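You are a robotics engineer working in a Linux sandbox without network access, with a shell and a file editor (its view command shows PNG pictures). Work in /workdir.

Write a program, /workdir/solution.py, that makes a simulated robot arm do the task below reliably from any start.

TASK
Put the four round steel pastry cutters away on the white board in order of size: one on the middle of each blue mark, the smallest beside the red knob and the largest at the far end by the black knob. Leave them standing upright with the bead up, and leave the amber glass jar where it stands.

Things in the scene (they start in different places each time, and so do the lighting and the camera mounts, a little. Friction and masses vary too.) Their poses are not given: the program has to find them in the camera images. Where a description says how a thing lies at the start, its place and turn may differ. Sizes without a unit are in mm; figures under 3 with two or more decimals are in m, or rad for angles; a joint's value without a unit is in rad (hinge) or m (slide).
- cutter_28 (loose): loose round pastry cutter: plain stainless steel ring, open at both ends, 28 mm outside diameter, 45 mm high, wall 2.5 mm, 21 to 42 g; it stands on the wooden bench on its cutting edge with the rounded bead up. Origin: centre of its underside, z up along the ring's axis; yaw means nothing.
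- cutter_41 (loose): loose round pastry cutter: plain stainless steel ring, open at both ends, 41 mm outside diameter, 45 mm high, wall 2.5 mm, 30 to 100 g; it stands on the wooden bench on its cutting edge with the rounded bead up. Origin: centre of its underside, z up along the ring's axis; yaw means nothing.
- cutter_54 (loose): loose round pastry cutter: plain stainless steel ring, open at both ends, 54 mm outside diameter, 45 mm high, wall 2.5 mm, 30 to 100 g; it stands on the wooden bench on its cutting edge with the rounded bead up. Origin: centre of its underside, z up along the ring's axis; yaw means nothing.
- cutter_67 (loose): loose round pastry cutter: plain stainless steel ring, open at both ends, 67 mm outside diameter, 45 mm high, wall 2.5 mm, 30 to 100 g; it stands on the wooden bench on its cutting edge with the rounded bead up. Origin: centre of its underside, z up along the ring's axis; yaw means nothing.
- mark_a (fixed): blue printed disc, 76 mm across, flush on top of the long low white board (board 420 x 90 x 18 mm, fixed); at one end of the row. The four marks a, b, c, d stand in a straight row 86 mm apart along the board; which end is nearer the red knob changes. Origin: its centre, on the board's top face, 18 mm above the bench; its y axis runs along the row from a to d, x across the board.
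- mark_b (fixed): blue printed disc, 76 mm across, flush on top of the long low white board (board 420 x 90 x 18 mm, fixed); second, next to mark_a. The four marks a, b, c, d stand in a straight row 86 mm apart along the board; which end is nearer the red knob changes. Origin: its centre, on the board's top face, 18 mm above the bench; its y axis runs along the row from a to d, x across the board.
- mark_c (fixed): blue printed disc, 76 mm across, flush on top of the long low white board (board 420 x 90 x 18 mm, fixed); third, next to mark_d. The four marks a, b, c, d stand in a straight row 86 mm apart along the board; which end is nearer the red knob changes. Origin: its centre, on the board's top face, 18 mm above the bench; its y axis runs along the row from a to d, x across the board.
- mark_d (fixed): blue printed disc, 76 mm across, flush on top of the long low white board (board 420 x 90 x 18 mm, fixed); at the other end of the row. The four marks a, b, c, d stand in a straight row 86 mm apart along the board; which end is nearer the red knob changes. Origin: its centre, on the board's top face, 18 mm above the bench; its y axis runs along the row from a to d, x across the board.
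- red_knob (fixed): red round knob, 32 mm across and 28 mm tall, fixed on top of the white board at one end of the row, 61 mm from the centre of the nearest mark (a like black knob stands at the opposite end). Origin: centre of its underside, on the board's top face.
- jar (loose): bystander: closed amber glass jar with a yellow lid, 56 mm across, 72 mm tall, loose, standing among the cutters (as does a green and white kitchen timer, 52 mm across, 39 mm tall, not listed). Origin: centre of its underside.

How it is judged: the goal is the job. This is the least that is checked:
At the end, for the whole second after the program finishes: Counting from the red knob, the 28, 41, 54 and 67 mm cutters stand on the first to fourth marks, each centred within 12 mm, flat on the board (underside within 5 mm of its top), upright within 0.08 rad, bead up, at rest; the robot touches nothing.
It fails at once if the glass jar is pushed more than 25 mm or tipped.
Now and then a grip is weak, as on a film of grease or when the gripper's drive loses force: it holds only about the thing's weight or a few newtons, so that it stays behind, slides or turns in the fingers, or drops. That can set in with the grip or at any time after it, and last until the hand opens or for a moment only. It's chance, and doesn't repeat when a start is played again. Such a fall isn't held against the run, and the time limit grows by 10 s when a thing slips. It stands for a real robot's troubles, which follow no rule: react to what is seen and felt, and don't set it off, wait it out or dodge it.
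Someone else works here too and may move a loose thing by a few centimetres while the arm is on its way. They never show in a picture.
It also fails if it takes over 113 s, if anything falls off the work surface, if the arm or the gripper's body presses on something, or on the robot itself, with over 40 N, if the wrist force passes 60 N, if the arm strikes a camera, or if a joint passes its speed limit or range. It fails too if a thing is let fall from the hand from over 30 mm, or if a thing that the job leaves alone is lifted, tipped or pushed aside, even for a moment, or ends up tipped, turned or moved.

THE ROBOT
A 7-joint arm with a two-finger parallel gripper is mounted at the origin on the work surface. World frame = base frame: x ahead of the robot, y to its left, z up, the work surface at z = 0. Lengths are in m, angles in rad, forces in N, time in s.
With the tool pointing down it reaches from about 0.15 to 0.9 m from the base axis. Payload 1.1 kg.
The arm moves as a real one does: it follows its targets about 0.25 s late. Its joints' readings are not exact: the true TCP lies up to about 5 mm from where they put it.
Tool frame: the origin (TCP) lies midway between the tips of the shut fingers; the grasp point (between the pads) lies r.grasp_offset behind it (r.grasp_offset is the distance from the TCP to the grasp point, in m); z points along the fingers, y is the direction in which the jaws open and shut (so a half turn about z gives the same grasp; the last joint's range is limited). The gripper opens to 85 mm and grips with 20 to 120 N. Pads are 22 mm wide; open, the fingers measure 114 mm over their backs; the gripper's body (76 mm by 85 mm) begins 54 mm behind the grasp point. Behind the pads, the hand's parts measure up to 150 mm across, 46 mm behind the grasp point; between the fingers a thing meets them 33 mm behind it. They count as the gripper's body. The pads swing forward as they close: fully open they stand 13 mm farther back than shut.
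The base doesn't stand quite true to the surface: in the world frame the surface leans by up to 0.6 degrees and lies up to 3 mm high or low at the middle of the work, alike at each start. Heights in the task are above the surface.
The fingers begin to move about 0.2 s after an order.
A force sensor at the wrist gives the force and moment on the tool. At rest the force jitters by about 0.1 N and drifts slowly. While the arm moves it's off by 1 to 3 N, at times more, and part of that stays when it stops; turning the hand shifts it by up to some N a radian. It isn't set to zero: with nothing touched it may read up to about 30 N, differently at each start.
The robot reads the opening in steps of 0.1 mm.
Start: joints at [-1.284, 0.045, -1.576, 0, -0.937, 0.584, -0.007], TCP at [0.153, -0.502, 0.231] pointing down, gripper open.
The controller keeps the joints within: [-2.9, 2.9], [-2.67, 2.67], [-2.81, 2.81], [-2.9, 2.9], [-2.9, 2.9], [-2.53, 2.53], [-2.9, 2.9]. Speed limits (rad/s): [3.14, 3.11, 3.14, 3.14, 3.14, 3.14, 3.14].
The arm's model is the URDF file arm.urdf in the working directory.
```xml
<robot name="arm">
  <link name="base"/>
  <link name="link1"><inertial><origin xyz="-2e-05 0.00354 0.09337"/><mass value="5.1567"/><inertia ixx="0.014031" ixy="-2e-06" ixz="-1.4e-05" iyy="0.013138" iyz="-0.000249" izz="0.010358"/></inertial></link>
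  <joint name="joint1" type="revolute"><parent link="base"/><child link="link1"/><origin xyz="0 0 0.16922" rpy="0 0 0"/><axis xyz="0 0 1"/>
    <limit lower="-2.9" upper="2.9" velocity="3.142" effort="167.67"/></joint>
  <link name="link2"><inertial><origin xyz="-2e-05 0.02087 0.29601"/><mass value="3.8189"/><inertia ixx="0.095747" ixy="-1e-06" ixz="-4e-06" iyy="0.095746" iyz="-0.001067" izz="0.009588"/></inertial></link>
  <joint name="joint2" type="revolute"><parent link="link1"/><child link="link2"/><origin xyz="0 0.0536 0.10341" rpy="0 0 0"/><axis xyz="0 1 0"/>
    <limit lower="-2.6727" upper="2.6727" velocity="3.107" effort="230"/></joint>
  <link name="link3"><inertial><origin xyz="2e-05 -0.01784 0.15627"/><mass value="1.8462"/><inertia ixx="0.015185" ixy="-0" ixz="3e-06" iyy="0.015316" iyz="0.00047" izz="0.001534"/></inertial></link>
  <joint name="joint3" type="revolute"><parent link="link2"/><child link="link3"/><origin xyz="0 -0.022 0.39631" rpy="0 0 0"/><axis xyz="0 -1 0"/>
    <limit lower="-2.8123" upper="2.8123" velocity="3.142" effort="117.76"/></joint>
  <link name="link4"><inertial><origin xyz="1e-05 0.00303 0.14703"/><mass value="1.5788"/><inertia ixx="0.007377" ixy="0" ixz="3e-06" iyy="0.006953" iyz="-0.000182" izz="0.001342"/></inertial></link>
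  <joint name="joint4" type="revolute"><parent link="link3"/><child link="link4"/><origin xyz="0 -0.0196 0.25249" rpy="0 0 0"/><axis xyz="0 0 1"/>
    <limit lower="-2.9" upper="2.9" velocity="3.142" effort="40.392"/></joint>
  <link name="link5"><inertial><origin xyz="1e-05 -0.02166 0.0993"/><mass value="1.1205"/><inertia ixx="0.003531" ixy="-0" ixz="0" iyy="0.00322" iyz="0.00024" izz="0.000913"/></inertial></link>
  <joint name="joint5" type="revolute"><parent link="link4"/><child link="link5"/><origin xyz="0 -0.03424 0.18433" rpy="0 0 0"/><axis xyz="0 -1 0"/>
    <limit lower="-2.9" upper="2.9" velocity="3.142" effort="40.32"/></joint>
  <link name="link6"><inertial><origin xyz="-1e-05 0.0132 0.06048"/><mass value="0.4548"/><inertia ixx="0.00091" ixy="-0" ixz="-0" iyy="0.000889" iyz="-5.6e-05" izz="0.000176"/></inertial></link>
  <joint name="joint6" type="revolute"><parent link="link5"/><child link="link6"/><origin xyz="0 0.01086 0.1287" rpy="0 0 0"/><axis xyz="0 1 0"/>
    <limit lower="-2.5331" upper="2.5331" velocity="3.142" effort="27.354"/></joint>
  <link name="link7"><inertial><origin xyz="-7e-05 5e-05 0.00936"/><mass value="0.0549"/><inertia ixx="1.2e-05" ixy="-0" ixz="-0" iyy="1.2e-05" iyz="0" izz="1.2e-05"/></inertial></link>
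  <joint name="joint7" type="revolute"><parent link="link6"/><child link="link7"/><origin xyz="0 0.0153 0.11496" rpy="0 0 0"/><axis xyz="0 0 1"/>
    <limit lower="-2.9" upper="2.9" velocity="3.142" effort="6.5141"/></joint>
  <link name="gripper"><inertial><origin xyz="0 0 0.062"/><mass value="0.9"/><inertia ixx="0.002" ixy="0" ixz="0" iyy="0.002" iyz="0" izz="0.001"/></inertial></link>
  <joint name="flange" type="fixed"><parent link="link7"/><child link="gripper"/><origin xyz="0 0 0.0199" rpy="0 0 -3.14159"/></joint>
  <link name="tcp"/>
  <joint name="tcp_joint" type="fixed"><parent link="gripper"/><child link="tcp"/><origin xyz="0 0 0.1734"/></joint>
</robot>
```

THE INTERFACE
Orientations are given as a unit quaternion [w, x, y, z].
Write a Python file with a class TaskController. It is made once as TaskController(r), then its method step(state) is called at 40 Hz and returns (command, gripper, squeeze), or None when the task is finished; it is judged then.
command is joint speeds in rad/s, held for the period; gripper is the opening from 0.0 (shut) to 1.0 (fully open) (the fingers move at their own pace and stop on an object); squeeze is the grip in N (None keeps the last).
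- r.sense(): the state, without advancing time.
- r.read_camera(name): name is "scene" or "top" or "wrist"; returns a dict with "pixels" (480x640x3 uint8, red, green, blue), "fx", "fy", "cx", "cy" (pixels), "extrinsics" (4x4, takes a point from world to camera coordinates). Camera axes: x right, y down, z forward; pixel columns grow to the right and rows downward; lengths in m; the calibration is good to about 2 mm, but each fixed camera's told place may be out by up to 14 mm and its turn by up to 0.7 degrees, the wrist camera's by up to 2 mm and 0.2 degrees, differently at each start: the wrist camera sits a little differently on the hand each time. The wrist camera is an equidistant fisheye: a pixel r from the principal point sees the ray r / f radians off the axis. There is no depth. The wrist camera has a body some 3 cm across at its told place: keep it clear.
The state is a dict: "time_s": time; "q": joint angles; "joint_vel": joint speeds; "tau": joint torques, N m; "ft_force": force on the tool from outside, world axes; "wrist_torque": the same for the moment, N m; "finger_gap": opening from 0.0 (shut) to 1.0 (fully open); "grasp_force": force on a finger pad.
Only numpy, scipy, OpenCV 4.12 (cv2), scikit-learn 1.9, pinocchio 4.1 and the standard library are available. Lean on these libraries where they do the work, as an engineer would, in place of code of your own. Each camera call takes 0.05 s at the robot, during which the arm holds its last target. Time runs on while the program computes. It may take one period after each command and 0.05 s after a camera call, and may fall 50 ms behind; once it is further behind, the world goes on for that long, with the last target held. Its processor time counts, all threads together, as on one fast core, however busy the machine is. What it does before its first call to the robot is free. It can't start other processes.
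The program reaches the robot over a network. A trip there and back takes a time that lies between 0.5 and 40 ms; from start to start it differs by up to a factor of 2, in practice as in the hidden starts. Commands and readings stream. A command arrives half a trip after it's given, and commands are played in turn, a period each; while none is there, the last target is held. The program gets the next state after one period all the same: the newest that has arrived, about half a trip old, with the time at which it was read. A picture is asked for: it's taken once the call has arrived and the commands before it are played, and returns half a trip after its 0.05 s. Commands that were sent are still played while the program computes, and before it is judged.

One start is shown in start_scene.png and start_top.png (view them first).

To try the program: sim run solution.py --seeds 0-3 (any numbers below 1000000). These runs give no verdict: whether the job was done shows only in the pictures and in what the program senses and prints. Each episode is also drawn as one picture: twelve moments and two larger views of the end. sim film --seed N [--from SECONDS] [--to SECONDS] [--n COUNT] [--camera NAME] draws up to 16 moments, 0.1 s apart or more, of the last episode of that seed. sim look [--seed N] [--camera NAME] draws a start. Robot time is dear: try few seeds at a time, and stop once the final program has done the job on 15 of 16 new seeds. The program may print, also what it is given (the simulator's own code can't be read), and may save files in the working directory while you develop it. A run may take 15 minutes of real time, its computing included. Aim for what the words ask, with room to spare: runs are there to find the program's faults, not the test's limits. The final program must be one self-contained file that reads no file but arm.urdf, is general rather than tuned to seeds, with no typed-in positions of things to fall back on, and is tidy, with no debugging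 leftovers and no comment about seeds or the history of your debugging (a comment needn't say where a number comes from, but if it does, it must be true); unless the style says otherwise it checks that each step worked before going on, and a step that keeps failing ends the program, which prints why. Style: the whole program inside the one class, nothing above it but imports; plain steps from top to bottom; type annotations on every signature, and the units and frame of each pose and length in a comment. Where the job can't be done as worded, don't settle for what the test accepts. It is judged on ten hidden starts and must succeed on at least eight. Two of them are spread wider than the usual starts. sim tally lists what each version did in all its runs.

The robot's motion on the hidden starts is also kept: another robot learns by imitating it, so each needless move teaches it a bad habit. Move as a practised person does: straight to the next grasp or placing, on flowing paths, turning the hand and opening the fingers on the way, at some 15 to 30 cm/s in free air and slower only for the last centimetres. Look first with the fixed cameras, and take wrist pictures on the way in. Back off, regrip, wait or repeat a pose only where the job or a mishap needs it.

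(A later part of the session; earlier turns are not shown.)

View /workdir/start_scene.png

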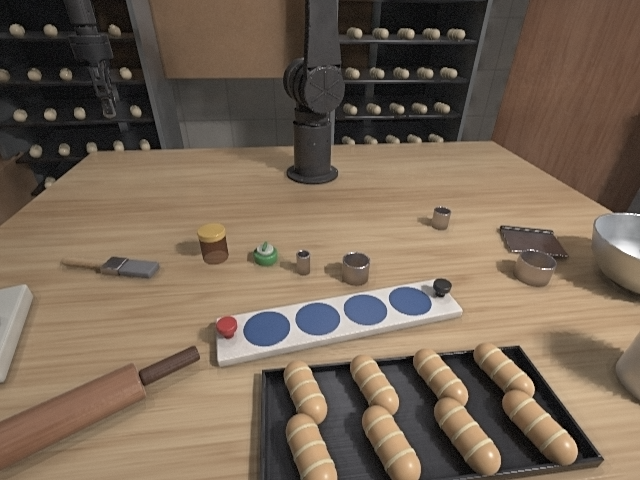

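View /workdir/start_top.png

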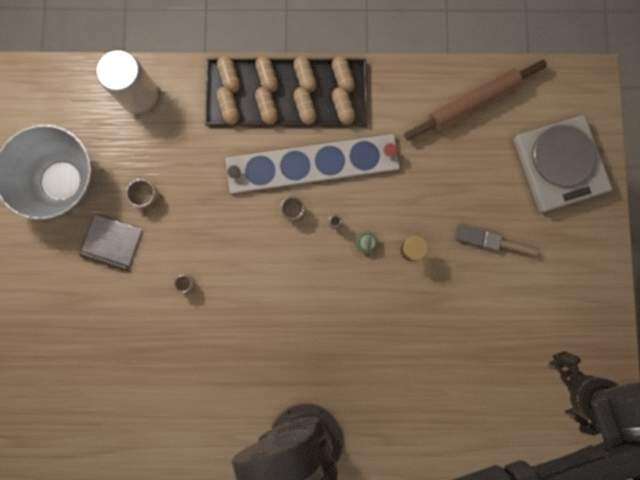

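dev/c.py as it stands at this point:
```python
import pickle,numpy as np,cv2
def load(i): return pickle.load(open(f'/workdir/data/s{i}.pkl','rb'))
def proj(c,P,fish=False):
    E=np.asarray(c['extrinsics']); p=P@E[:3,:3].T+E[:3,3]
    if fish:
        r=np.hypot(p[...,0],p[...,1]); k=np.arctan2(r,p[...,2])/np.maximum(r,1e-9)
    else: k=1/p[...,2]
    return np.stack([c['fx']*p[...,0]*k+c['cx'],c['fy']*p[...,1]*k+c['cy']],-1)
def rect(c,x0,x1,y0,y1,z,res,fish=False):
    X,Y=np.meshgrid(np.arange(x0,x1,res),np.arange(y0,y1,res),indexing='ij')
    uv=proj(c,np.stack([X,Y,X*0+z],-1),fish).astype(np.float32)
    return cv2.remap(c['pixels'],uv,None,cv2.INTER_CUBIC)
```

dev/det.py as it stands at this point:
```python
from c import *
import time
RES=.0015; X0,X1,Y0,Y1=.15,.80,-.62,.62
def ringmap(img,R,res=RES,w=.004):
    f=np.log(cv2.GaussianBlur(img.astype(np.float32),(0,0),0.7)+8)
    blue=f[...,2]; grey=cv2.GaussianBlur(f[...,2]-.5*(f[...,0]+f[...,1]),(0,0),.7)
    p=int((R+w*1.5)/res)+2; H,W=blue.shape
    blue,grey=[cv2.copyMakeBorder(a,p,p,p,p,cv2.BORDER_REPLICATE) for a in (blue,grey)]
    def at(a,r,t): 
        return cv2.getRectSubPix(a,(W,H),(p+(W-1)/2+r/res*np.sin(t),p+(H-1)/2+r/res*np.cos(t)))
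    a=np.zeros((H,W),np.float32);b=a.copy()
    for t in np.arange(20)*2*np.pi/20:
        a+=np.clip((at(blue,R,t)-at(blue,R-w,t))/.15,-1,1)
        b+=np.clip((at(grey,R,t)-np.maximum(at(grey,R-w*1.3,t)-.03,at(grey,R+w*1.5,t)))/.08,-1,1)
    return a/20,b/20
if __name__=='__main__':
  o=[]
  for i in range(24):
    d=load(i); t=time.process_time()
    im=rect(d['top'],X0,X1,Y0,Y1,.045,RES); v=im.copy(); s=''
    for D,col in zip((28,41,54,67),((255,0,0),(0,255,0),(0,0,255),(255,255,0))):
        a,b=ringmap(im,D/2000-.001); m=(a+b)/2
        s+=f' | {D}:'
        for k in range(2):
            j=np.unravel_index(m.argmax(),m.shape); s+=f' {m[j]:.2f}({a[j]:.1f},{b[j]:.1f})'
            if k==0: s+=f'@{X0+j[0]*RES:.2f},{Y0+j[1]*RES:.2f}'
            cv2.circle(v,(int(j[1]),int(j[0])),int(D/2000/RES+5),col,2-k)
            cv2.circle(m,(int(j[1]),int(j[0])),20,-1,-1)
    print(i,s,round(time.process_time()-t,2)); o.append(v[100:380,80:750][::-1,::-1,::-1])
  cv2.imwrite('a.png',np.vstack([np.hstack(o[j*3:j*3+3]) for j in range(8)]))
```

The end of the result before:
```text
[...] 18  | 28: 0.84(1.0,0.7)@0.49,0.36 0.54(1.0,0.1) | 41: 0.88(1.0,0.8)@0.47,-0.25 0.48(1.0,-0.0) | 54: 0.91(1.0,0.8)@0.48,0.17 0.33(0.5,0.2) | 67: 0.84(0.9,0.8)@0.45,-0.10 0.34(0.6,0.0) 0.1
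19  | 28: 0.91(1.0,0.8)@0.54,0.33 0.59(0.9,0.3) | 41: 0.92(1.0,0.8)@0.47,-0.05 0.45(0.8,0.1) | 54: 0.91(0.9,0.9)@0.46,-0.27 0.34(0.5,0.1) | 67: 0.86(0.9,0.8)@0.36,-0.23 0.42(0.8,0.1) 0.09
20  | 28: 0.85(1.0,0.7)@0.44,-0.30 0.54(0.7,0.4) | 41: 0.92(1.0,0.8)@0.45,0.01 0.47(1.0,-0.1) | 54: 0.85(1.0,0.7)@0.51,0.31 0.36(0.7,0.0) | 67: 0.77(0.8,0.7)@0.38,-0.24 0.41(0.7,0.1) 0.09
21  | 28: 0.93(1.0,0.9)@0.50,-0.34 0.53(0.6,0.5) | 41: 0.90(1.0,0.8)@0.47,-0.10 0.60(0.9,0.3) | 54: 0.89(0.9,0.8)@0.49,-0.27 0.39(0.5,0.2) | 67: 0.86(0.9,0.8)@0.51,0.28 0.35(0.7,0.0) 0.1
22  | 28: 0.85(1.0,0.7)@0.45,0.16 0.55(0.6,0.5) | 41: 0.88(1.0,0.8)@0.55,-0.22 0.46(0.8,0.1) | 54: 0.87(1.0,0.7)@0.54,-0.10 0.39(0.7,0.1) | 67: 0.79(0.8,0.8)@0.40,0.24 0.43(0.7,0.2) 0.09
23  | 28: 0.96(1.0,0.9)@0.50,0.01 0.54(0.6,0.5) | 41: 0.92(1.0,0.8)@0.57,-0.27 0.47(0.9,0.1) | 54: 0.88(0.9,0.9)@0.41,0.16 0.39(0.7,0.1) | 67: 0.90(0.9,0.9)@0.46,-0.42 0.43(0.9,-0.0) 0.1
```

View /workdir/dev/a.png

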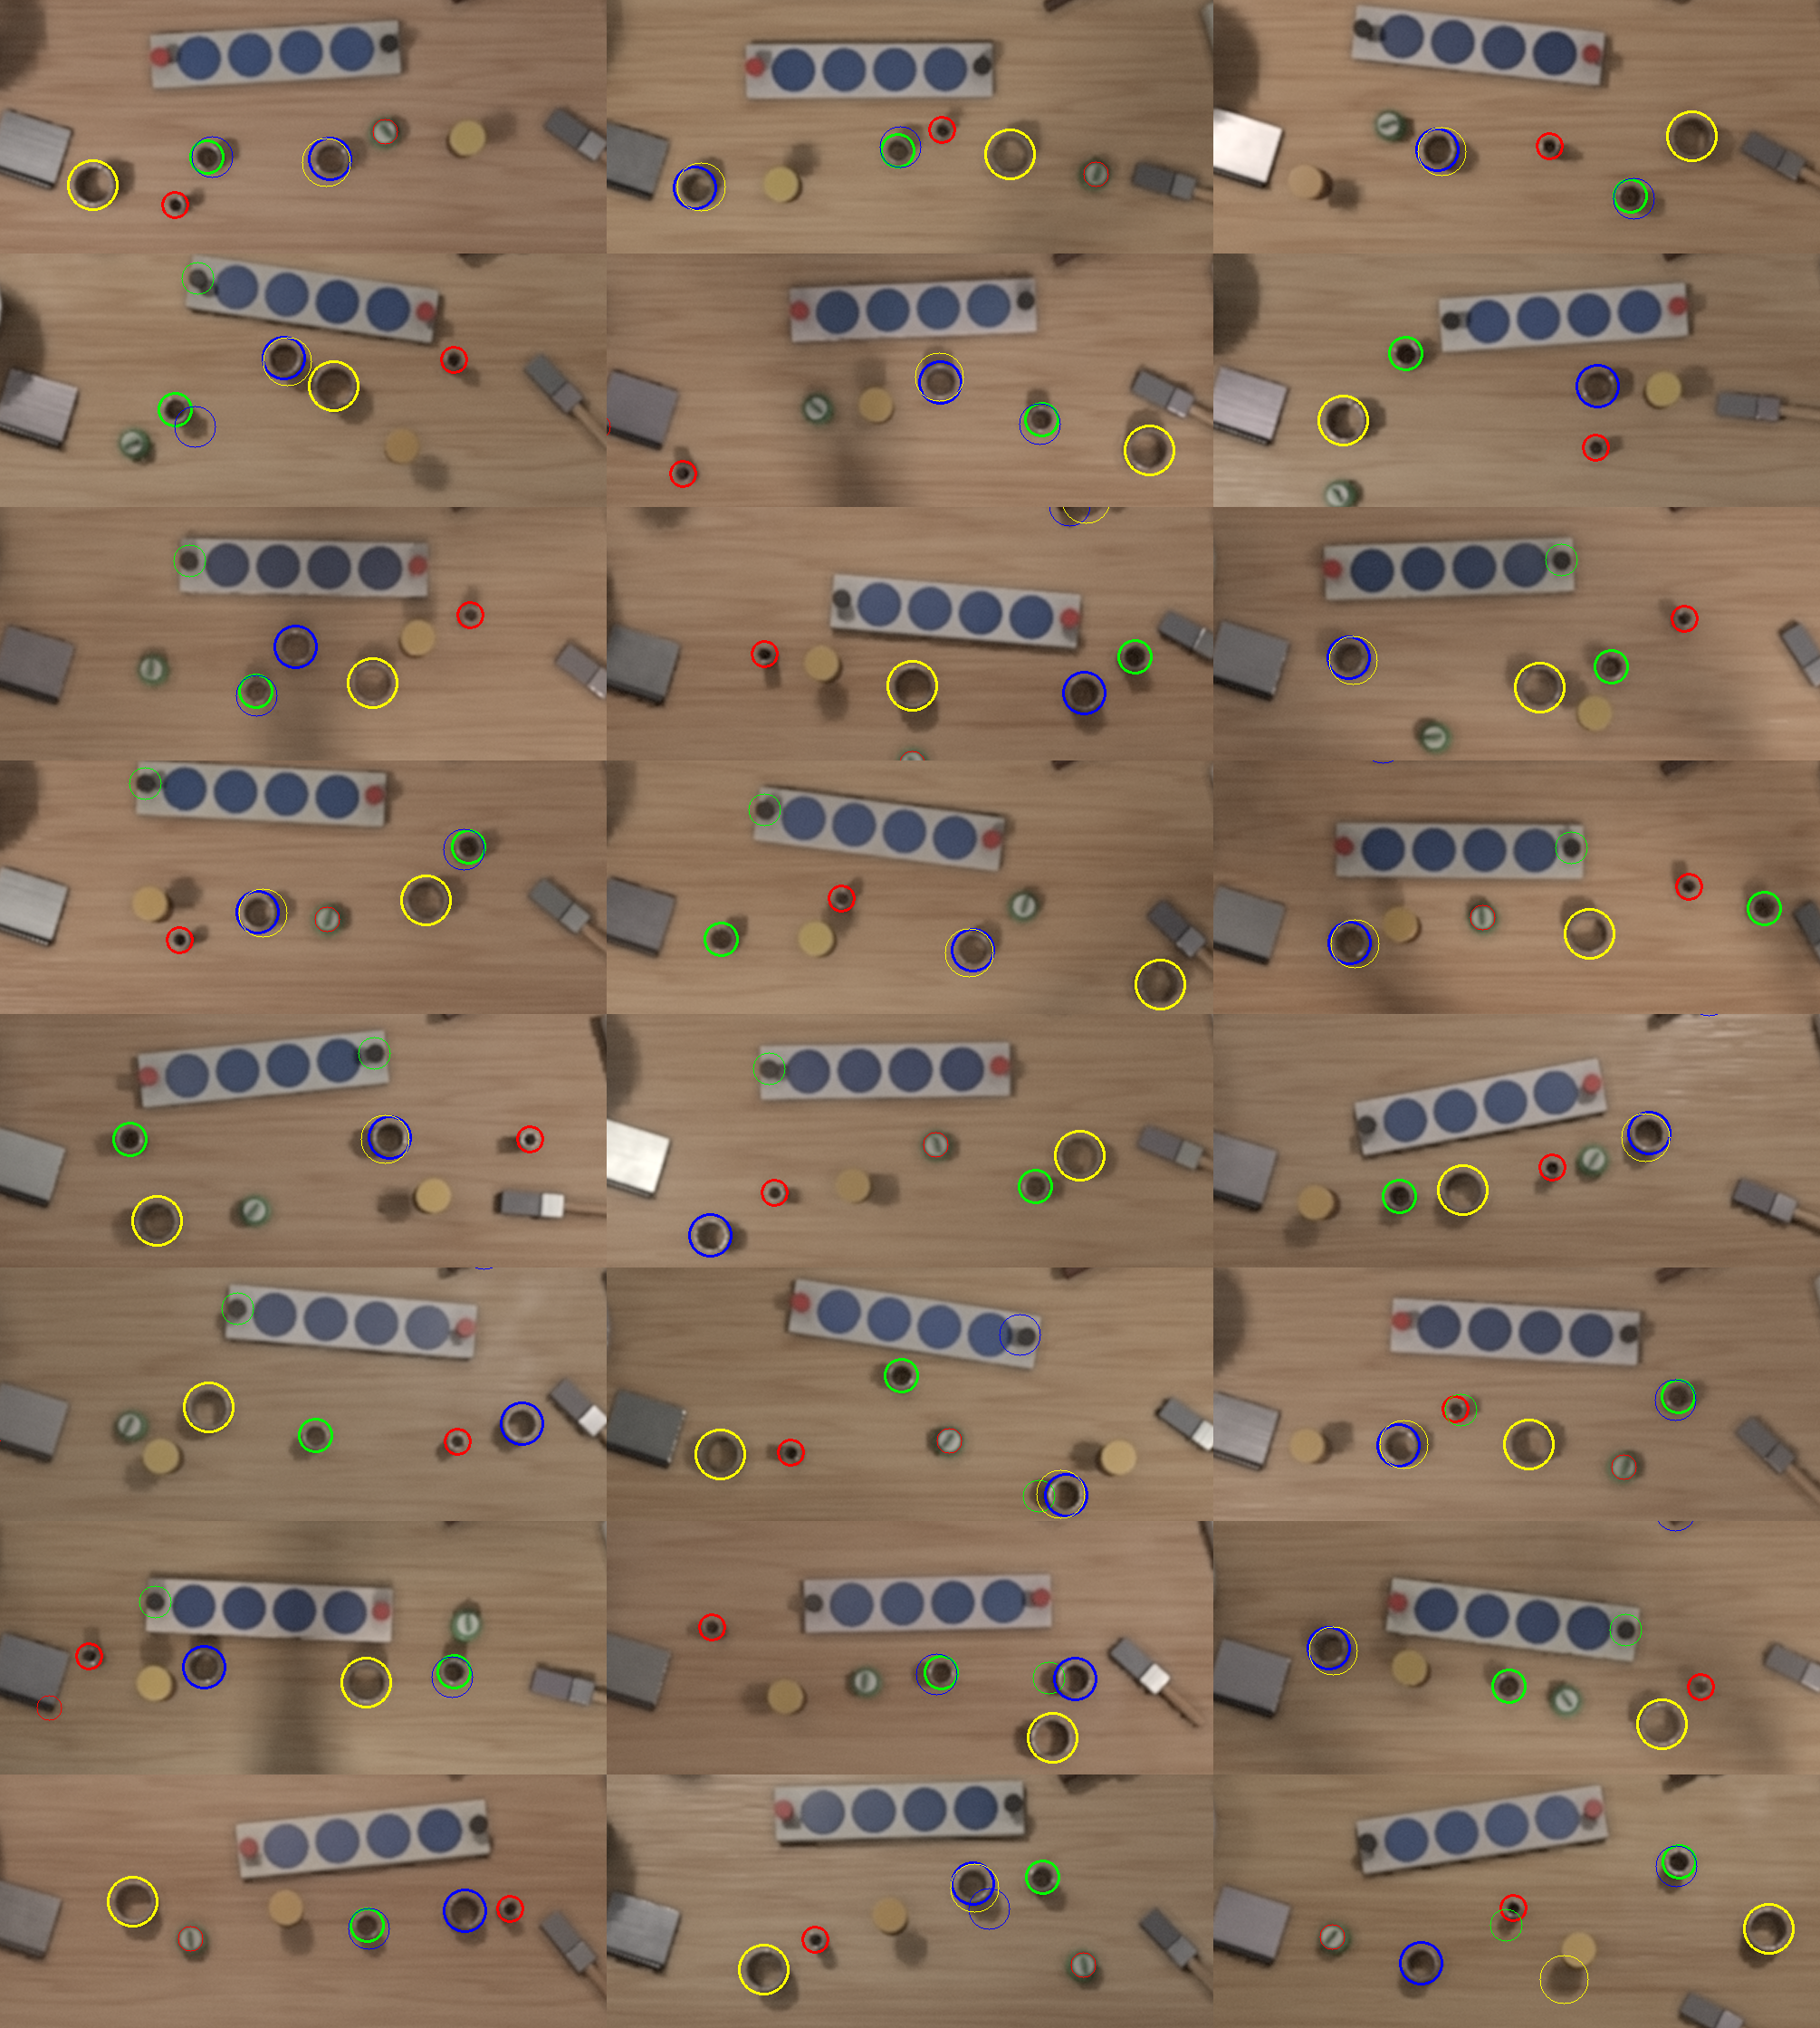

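```bash
cd /workdir; cat > dev/probe2.py <<'E'
import numpy as np, pickle, pinocchio as pin, cv2
exec(open('dev/c.py').read()); exec(open('dev/det.py').read().split("if __name__")[0].replace('from c import *',''))
class TaskController:
    def __init__(s, r):
        s.r=r; s.m=pin.buildModelFromUrdf('arm.urdf'); s.d=s.m.createData(); s.f=s.m.getFrameId('tcp'); s.job=s.run(); s.log=[]; s.pics=[]; s.g=1.
    def fk(s,q):
        pin.framesForwardKinematics(s.m,s.d,q); return s.d.oMf[s.f].copy()
    def step(s, st):
        s.st=st; return next(s.job,None)
    def pic(s,tag):
        c=s.r.read_camera('wrist'); c['before']=s.st; c['after']=s.r.sense(); c['tag']=tag; s.pics.append(c)
    def go(s,goal,T,pics=(),tag=None):
        a=s.p.copy(); n=int(T*40)
        for i in range(n):
            if i in [int(x*(n-1)) for x in pics]: s.pic(tag)
            u=(i+1)/n; s.p=a+(np.array(goal)-a)*(u-np.sin(2*np.pi*u)/2/np.pi)
            R=pin.rpy.rpyToMatrix(np.pi,0,s.p[3]); q=s.q.copy()
            for k in range(2):
                M=s.fk(q); J=pin.computeFrameJacobian(s.m,s.d,q,s.f,pin.LOCAL_WORLD_ALIGNED)
                q+=np.linalg.pinv(J)@np.r_[s.p[:3]-M.translation,pin.log3(R@M.rotation.T)]
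            v=(q-s.q)*40; s.q=q
            s.log.append((s.st,s.p.copy(),s.fk(s.st['q']).translation.copy(),q))
            yield v,s.g,30.
    def run(s):
        s.q=s.st['q'].copy(); M=s.fk(s.q); y0=np.arctan2(M.rotation[1,0],M.rotation[0,0]); s.p=np.r_[M.translation,y0]; print(M)
        top=s.r.read_camera('top'); im=rect(top,X0,X1,Y0,Y1,.045,RES)
        for D,yaw in ((67,y0+.3),(28,y0+1.2)):
            a,b=ringmap(im,D/2000-.001); j=np.unravel_index((a+b).argmax(),a.shape); x,y=X0+j[0]*RES,Y0+j[1]*RES
            s.g=min(1,(D+20)/85); tag=(D,x,y)
            yield from s.go([x,y,.14,yaw],2.5,(.65,1),tag)
            yield from s.go([x,y,.065,yaw],.7,(.6,1),tag)
            yield from s.go([x,y,.065,yaw],1,(1,),tag)
            yield from s.go([x,y,.14,yaw],.7)
        pickle.dump((s.log,s.pics,top),open('data/p2.pkl','wb'))
E
sim run dev/probe2.py --seeds 1; cd dev; python - <<'E'
from c import *
import pinocchio as pin
np.set_printoptions(precision=4,suppress=True,linewidth=150)
log,pics,top=pickle.load(open('../data/p2.pkl','rb'))
for st,p,a,q in log[60:200:3]: print(round(st['time_s'],3),p[:3],a,st['ft_force'].round(1),round(st['finger_gap'],3))
m=pin.buildModelFromUrdf('../arm.urdf');d=m.createData()
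for c in pics:
    o=[]
    for k in('before','after'):
        pin.framesForwardKinematics(m,d,c[k]['q']); T=np.linalg.inv(c['extrinsics']@d.oMf[m.getFrameId('tcp')].homogeneous); o+=[round(c[k]['time_s'],3),T[:3,3]]
    print(*o)
print(T)
cv2.imwrite('a.png',np.vstack([np.hstack([pics[j]['pixels'][...,::-1] for j in r]) for r in((0,3,4),(5,8,9))]))
E
```

View /workdir/dev/a.png

```text
seed 1: ran (11.67 s)
  peaks (forces smoothed over 0.04 s; joint_speed as a share of its limit): {'wrist_N': 1.12, 'joint_speed': 0.25}
  printed:
      R =
        0.290553    -0.956859  -0.00036158
       -0.956858    -0.290553    0.0014518
     -0.00149423 -7.58455e-05    -0.999999
      p =  0.152425 -0.501932  0.230577
seed 1 drawn, picture: /workdir/pics/film_25_1.png
1 run
1.55 [ 0.3737 -0.2615  0.1661] [ 0.3124 -0.33    0.1853] [ 1.1 -7.5 -3.6] 1.0
1.625 [ 0.3897 -0.2442  0.1615] [ 0.3302 -0.3101  0.1805] [ 0.8 -7.2 -5.1] 1.0
1.75 [ 0.4042 -0.2284  0.1573] [ 0.3593 -0.2791  0.1741] [ 1.7 -7.2 -4.4] 1.0
1.825 [ 0.4173 -0.2142  0.1535] [ 0.3731 -0.2633  0.1702] [ 2.  -7.3 -2.6] 1.0
1.9 [ 0.4286 -0.2019  0.1502] [ 0.3855 -0.2492  0.1663] [ 1.7 -7.8 -2.7] 1.0
1.975 [ 0.4383 -0.1914  0.1474] [ 0.3971 -0.2348  0.1616] [ 1.5 -7.8 -3.4] 1.0
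2.05 [ 0.4461 -0.1829  0.1451] [ 0.4077 -0.2206  0.1565] [ 1.2 -7.8 -3.9] 1.0
2.125 [ 0.4523 -0.1762  0.1433] [ 0.4183 -0.208   0.1526] [ 1.1 -6.9 -3.9] 1.0
2.2 [ 0.4569 -0.1712  0.1419] [ 0.4282 -0.1971  0.1497] [ 2.3 -7.2 -4.8] 1.0
2.275 [ 0.4601 -0.1677  0.141 ] [ 0.4366 -0.1877  0.1472] [ 2.6 -7.6 -3.3] 1.0
2.35 [ 0.462  -0.1656  0.1404] [ 0.4438 -0.1802  0.1453] [ 1.6 -7.6 -3.6] 1.0
2.425 [ 0.4631 -0.1645  0.1401] [ 0.4503 -0.1748  0.1439] [ 1.6 -8.3 -3.8] 1.0
2.5 [ 0.4634 -0.1641  0.14  ] [ 0.4552 -0.171   0.1428] [ 2.  -7.7 -3.8] 1.0
2.575 [ 0.4635 -0.164   0.14  ] [ 0.4585 -0.1683  0.1419] [ 1.7 -7.6 -4. ] 1.0
2.708 [ 0.4635 -0.164   0.1394] [ 0.4617 -0.1658  0.1411] [ 1.6 -8.4 -3.7] 1.0
2.783 [ 0.4635 -0.164   0.1356] [ 0.4626 -0.1652  0.1409] [ 1.5 -8.  -3.5] 1.0
2.858 [ 0.4635 -0.164   0.1266] [ 0.4632 -0.1649  0.1406] [ 1.4 -8.  -4. ] 1.0
2.933 [ 0.4635 -0.164   0.113 ] [ 0.4644 -0.165   0.1398] [ 0.9 -8.1 -3.4] 1.0
3.008 [ 0.4635 -0.164   0.0972] [ 0.4668 -0.1657  0.1374] [ 1.2 -8.2 -3. ] 1.0
3.133 [ 0.4635 -0.164   0.0825] [ 0.4671 -0.1655  0.1224] [ 1.  -8.3 -3. ] 1.0
3.208 [ 0.4635 -0.164   0.0718] [ 0.4654 -0.1648  0.1099] [ 2.  -8.3 -5.3] 1.0
3.283 [ 0.4635 -0.164   0.0664] [ 0.4645 -0.1644  0.0986] [ 1.7 -7.8 -4.3] 1.0
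3.358 [ 0.4635 -0.164   0.065 ] [ 0.4643 -0.1644  0.088 ] [ 0.6 -8.3 -4.2] 1.0
3.483 [ 0.4635 -0.164   0.065 ] [ 0.4636 -0.1641  0.0746] [ 1.7 -8.1 -4.6] 1.0
3.558 [ 0.4635 -0.164   0.065 ] [ 0.4636 -0.164   0.0704] [ 1.3 -8.2 -4.5] 1.0
3.633 [ 0.4635 -0.164   0.065 ] [ 0.4639 -0.1641  0.0683] [ 1.7 -8.2 -4.3] 1.0
3.708 [ 0.4635 -0.164   0.065 ] [ 0.4643 -0.1643  0.0674] [ 1.5 -8.1 -4.1] 1.0
3.783 [ 0.4635 -0.164   0.065 ] [ 0.4644 -0.1643  0.0669] [ 1.5 -8.  -3.9] 1.0
3.858 [ 0.4635 -0.164   0.065 ] [ 0.4644 -0.1643  0.0665] [ 1.4 -8.  -4. ] 1.0
3.933 [ 0.4635 -0.164   0.065 ] [ 0.4644 -0.1643  0.0663] [ 1.3 -8.1 -4. ] 1.0
4.008 [ 0.4635 -0.164   0.065 ] [ 0.4643 -0.1643  0.0661] [ 1.4 -8.  -4. ] 1.0
4.083 [ 0.4635 -0.164   0.065 ] [ 0.4642 -0.1643  0.0659] [ 1.4 -8.1 -3.8] 1.0
4.158 [ 0.4635 -0.164   0.065 ] [ 0.4642 -0.1642  0.0658] [ 1.4 -8.1 -3.8] 1.0
4.233 [ 0.4635 -0.164   0.065 ] [ 0.4642 -0.1642  0.0657] [ 1.5 -8.2 -3.8] 1.0
4.308 [ 0.4635 -0.164   0.065 ] [ 0.4641 -0.1642  0.0657] [ 1.5 -8.1 -3.9] 1.0
4.383 [ 0.4635 -0.164   0.065 ] [ 0.4641 -0.1642  0.0657] [ 1.5 -8.  -3.9] 1.0
4.508 [ 0.4635 -0.164   0.065 ] [ 0.4641 -0.1642  0.0656] [ 1.4 -8.1 -3.9] 1.0
4.583 [ 0.4635 -0.164   0.0664] [ 0.4641 -0.1642  0.0656] [ 1.4 -8.1 -3.8] 1.0
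4.658 [ 0.4635 -0.164   0.0718] [ 0.4641 -0.1642  0.0656] [ 1.4 -8.1 -4. ] 1.0
4.733 [ 0.4635 -0.164   0.0825] [ 0.4641 -0.1642  0.0656] [ 1.4 -8.1 -3.9] 1.0
4.808 [ 0.4635 -0.164   0.0972] [ 0.4641 -0.1642  0.0657] [ 1.9 -8.3 -4.4] 1.0
4.883 [ 0.4635 -0.164   0.113 ] [ 0.4618 -0.1633  0.0687] [ 1.2 -8.3 -5. ] 1.0
4.958 [ 0.4635 -0.164   0.1266] [ 0.4612 -0.1631  0.0778] [ 0.4 -8.8 -4.7] 1.0
5.033 [ 0.4635 -0.164   0.1356] [ 0.4627 -0.1637  0.0913] [ 1.1 -8.6 -3.6] 1.0
5.108 [ 0.4635 -0.164   0.1394] [ 0.4643 -0.1642  0.1061] [ 1.7 -8.1 -3.6] 1.0
5.183 [ 0.4635 -0.164   0.14  ] [ 0.4653 -0.1646  0.1191] [ 1.7 -8.3 -2.7] 1.0
5.258 [ 0.4635 -0.164   0.14  ] [ 0.4656 -0.1647  0.1286] [ 1.5 -7.6 -4.2] 1.0
1.65 [ 0.0815  0.0091 -0.1421] 1.7 [ 0.0873  0.0263 -0.1444]
2.575 [ 0.0815  0.0087 -0.1421] 2.633 [ 0.0817  0.011  -0.1425]
3.058 [ 0.0815  0.0091 -0.1421] 3.108 [ 0.0817  0.0091 -0.1489]
3.383 [ 0.0815  0.0091 -0.1421] 3.433 [ 0.0817  0.009  -0.1479]
4.433 [ 0.0815  0.0091 -0.1421] 4.483 [ 0.0815  0.0091 -0.1422]
6.808 [ 0.0815  0.0079 -0.1421] 6.867 [ 0.0816  0.0163 -0.1422]
7.742 [ 0.0815  0.0091 -0.1421] 7.792 [ 0.0813  0.0098 -0.1422]
8.217 [ 0.0815  0.0091 -0.1422] 8.267 [ 0.0817  0.0091 -0.1489]
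8.542 [ 0.0815  0.0091 -0.1421] 8.592 [ 0.0817  0.0091 -0.1479]
9.592 [ 0.0815  0.0091 -0.1421] 9.65 [ 0.0815  0.0091 -0.1422]
[[-0.0002 -0.9492 -0.3146  0.0815]
 [ 1.     -0.0001 -0.0004  0.0091]
 [ 0.0003 -0.3146  0.9492 -0.1422]
 [ 0.      0.      0.      1.    ]]
```

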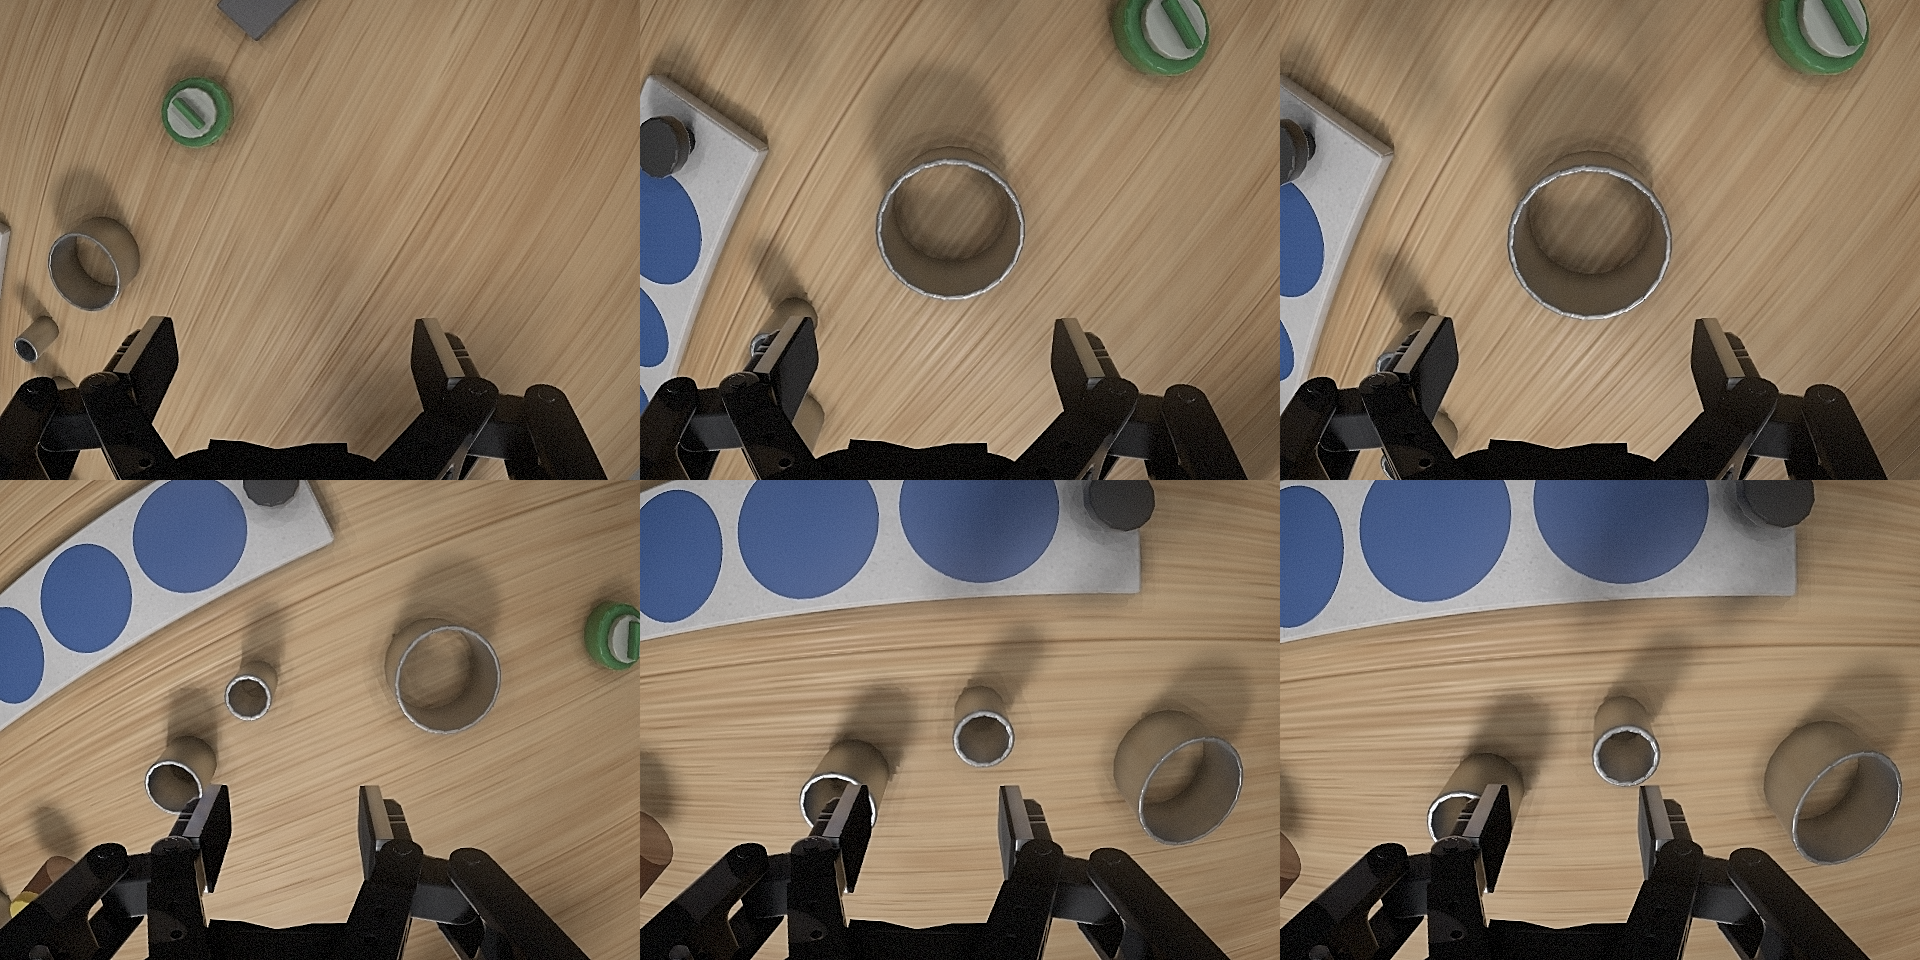

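```bash
cd /workdir/dev; cat > fit.py <<'E'
from c import *; from det import ringmap
from scipy.optimize import least_squares
from scipy import ndimage as ni
import time
np.set_printoptions(precision=4,suppress=True,linewidth=150)
log,pics,top=pickle.load(open('../data/p2.pkl','rb'))
o=[];rays={}
for c in pics:
    D,x,y=c['tag'];t=time.process_time()
    im=rect(c,x-.1,x+.1,y-.1,y+.1,.044,.001,True); a,b=ringmap(im,D/2000-.00125,.001,.003); m=(a+b)/2
    j=np.unravel_index(m.argmax(),m.shape); p=np.array([x-.1+j[0]*.001,y-.1+j[1]*.001,.044])
    th=np.arange(72)*np.pi/36; u=np.c_[np.cos(th),np.sin(th),0*th]; rr=D/2000+np.arange(-.007,.006,.0002)
    pol=cv2.remap(c['pixels'],proj(c,p+u[:,None]*rr[None,:,None],True).astype('f4'),None,cv2.INTER_LINEAR)
    f=np.log(pol+8.); g=f[...,2]-f[...,0]+.25*f[...,2]
    s=-ni.gaussian_filter1d(g,5,axis=1,order=2,mode='nearest'); k=s.argmax(1); P=p[:2]+u[:,:2]*rr[k][:,None]
    r=least_squares(lambda v:np.linalg.norm(P-v[:2],axis=1)-v[2],[*p[:2],D/2000],loss='cauchy',f_scale=.0003,x_scale=.001)
    eye=np.linalg.inv(c['extrinsics'])[:3,3]; cc=np.r_[r.x[:2],.044]
    print(D,m[j].round(2),r.x,(abs(r.fun)<.0006).mean().round(2),eye+(cc-eye)*(D/2000-.00125)/r.x[2],round(time.process_time()-t,3))
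    rays.setdefault(D,[]).append((eye,cc,r.x[2]))
    o.append(cv2.resize(pol[...,::-1],None,fx=3,fy=5))
for D,L in rays.items():
    r=least_squares(lambda v:np.concatenate([e+(c-e)*v[3]/r-v[:3] for e,c,r in L]),[0,0,0,.02]);print(D,r.x)
    r=least_squares(lambda v:np.concatenate([np.cross((c-e)/np.linalg.norm(c-e),v-e) for e,c,r in L]),[0,0,0]);print(D,r.x,abs(r.fun).max())
cv2.imwrite('a.png',np.hstack(o))
cv2.imwrite('b.png',cv2.resize(pics[9]['pixels'][190:400,260:640,::-1],None,fx=4,fy=4,interpolation=cv2.INTER_CUBIC))
E
python fit.py
```

View /workdir/dev/b.png

```text
67 0.93 [ 0.4737 -0.1877  0.032 ] 0.88 [ 0.4745 -0.1863  0.0419] 0.012
67 1.0 [ 0.4724 -0.1861  0.032 ] 1.0 [ 0.4723 -0.1857  0.0425] 0.009
67 1.0 [ 0.4724 -0.1859  0.0321] 1.0 [ 0.4722 -0.1856  0.0426] 0.008
67 1.0 [ 0.4722 -0.1859  0.0321] 1.0 [ 0.4721 -0.1856  0.043 ] 0.008
67 1.0 [ 0.4722 -0.1858  0.0321] 1.0 [ 0.4721 -0.1856  0.0432] 0.008
28 1.0 [ 0.5132 -0.0731  0.0125] 1.0 [ 0.5124 -0.0718  0.0395] 0.008
28 1.0 [ 0.5127 -0.0728  0.0125] 1.0 [ 0.5113 -0.0729  0.0394] 0.008
28 1.0 [ 0.5127 -0.0728  0.0125] 1.0 [ 0.5113 -0.0729  0.0397] 0.008
28 1.0 [ 0.5125 -0.0728  0.0125] 1.0 [ 0.5113 -0.0729  0.0407] 0.008
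28 1.0 [ 0.5125 -0.0728  0.0125] 1.0 [ 0.5113 -0.0729  0.0411] 0.008
67 [ 0.4726 -0.1863  0.0442  0.032 ]
67 [ 0.4727 -0.1864  0.0444] 0.001280979985772368
28 [ 0.5128 -0.0729  0.0444  0.0125]
28 [ 0.5129 -0.0729  0.0444] 0.0003959864326382595
```

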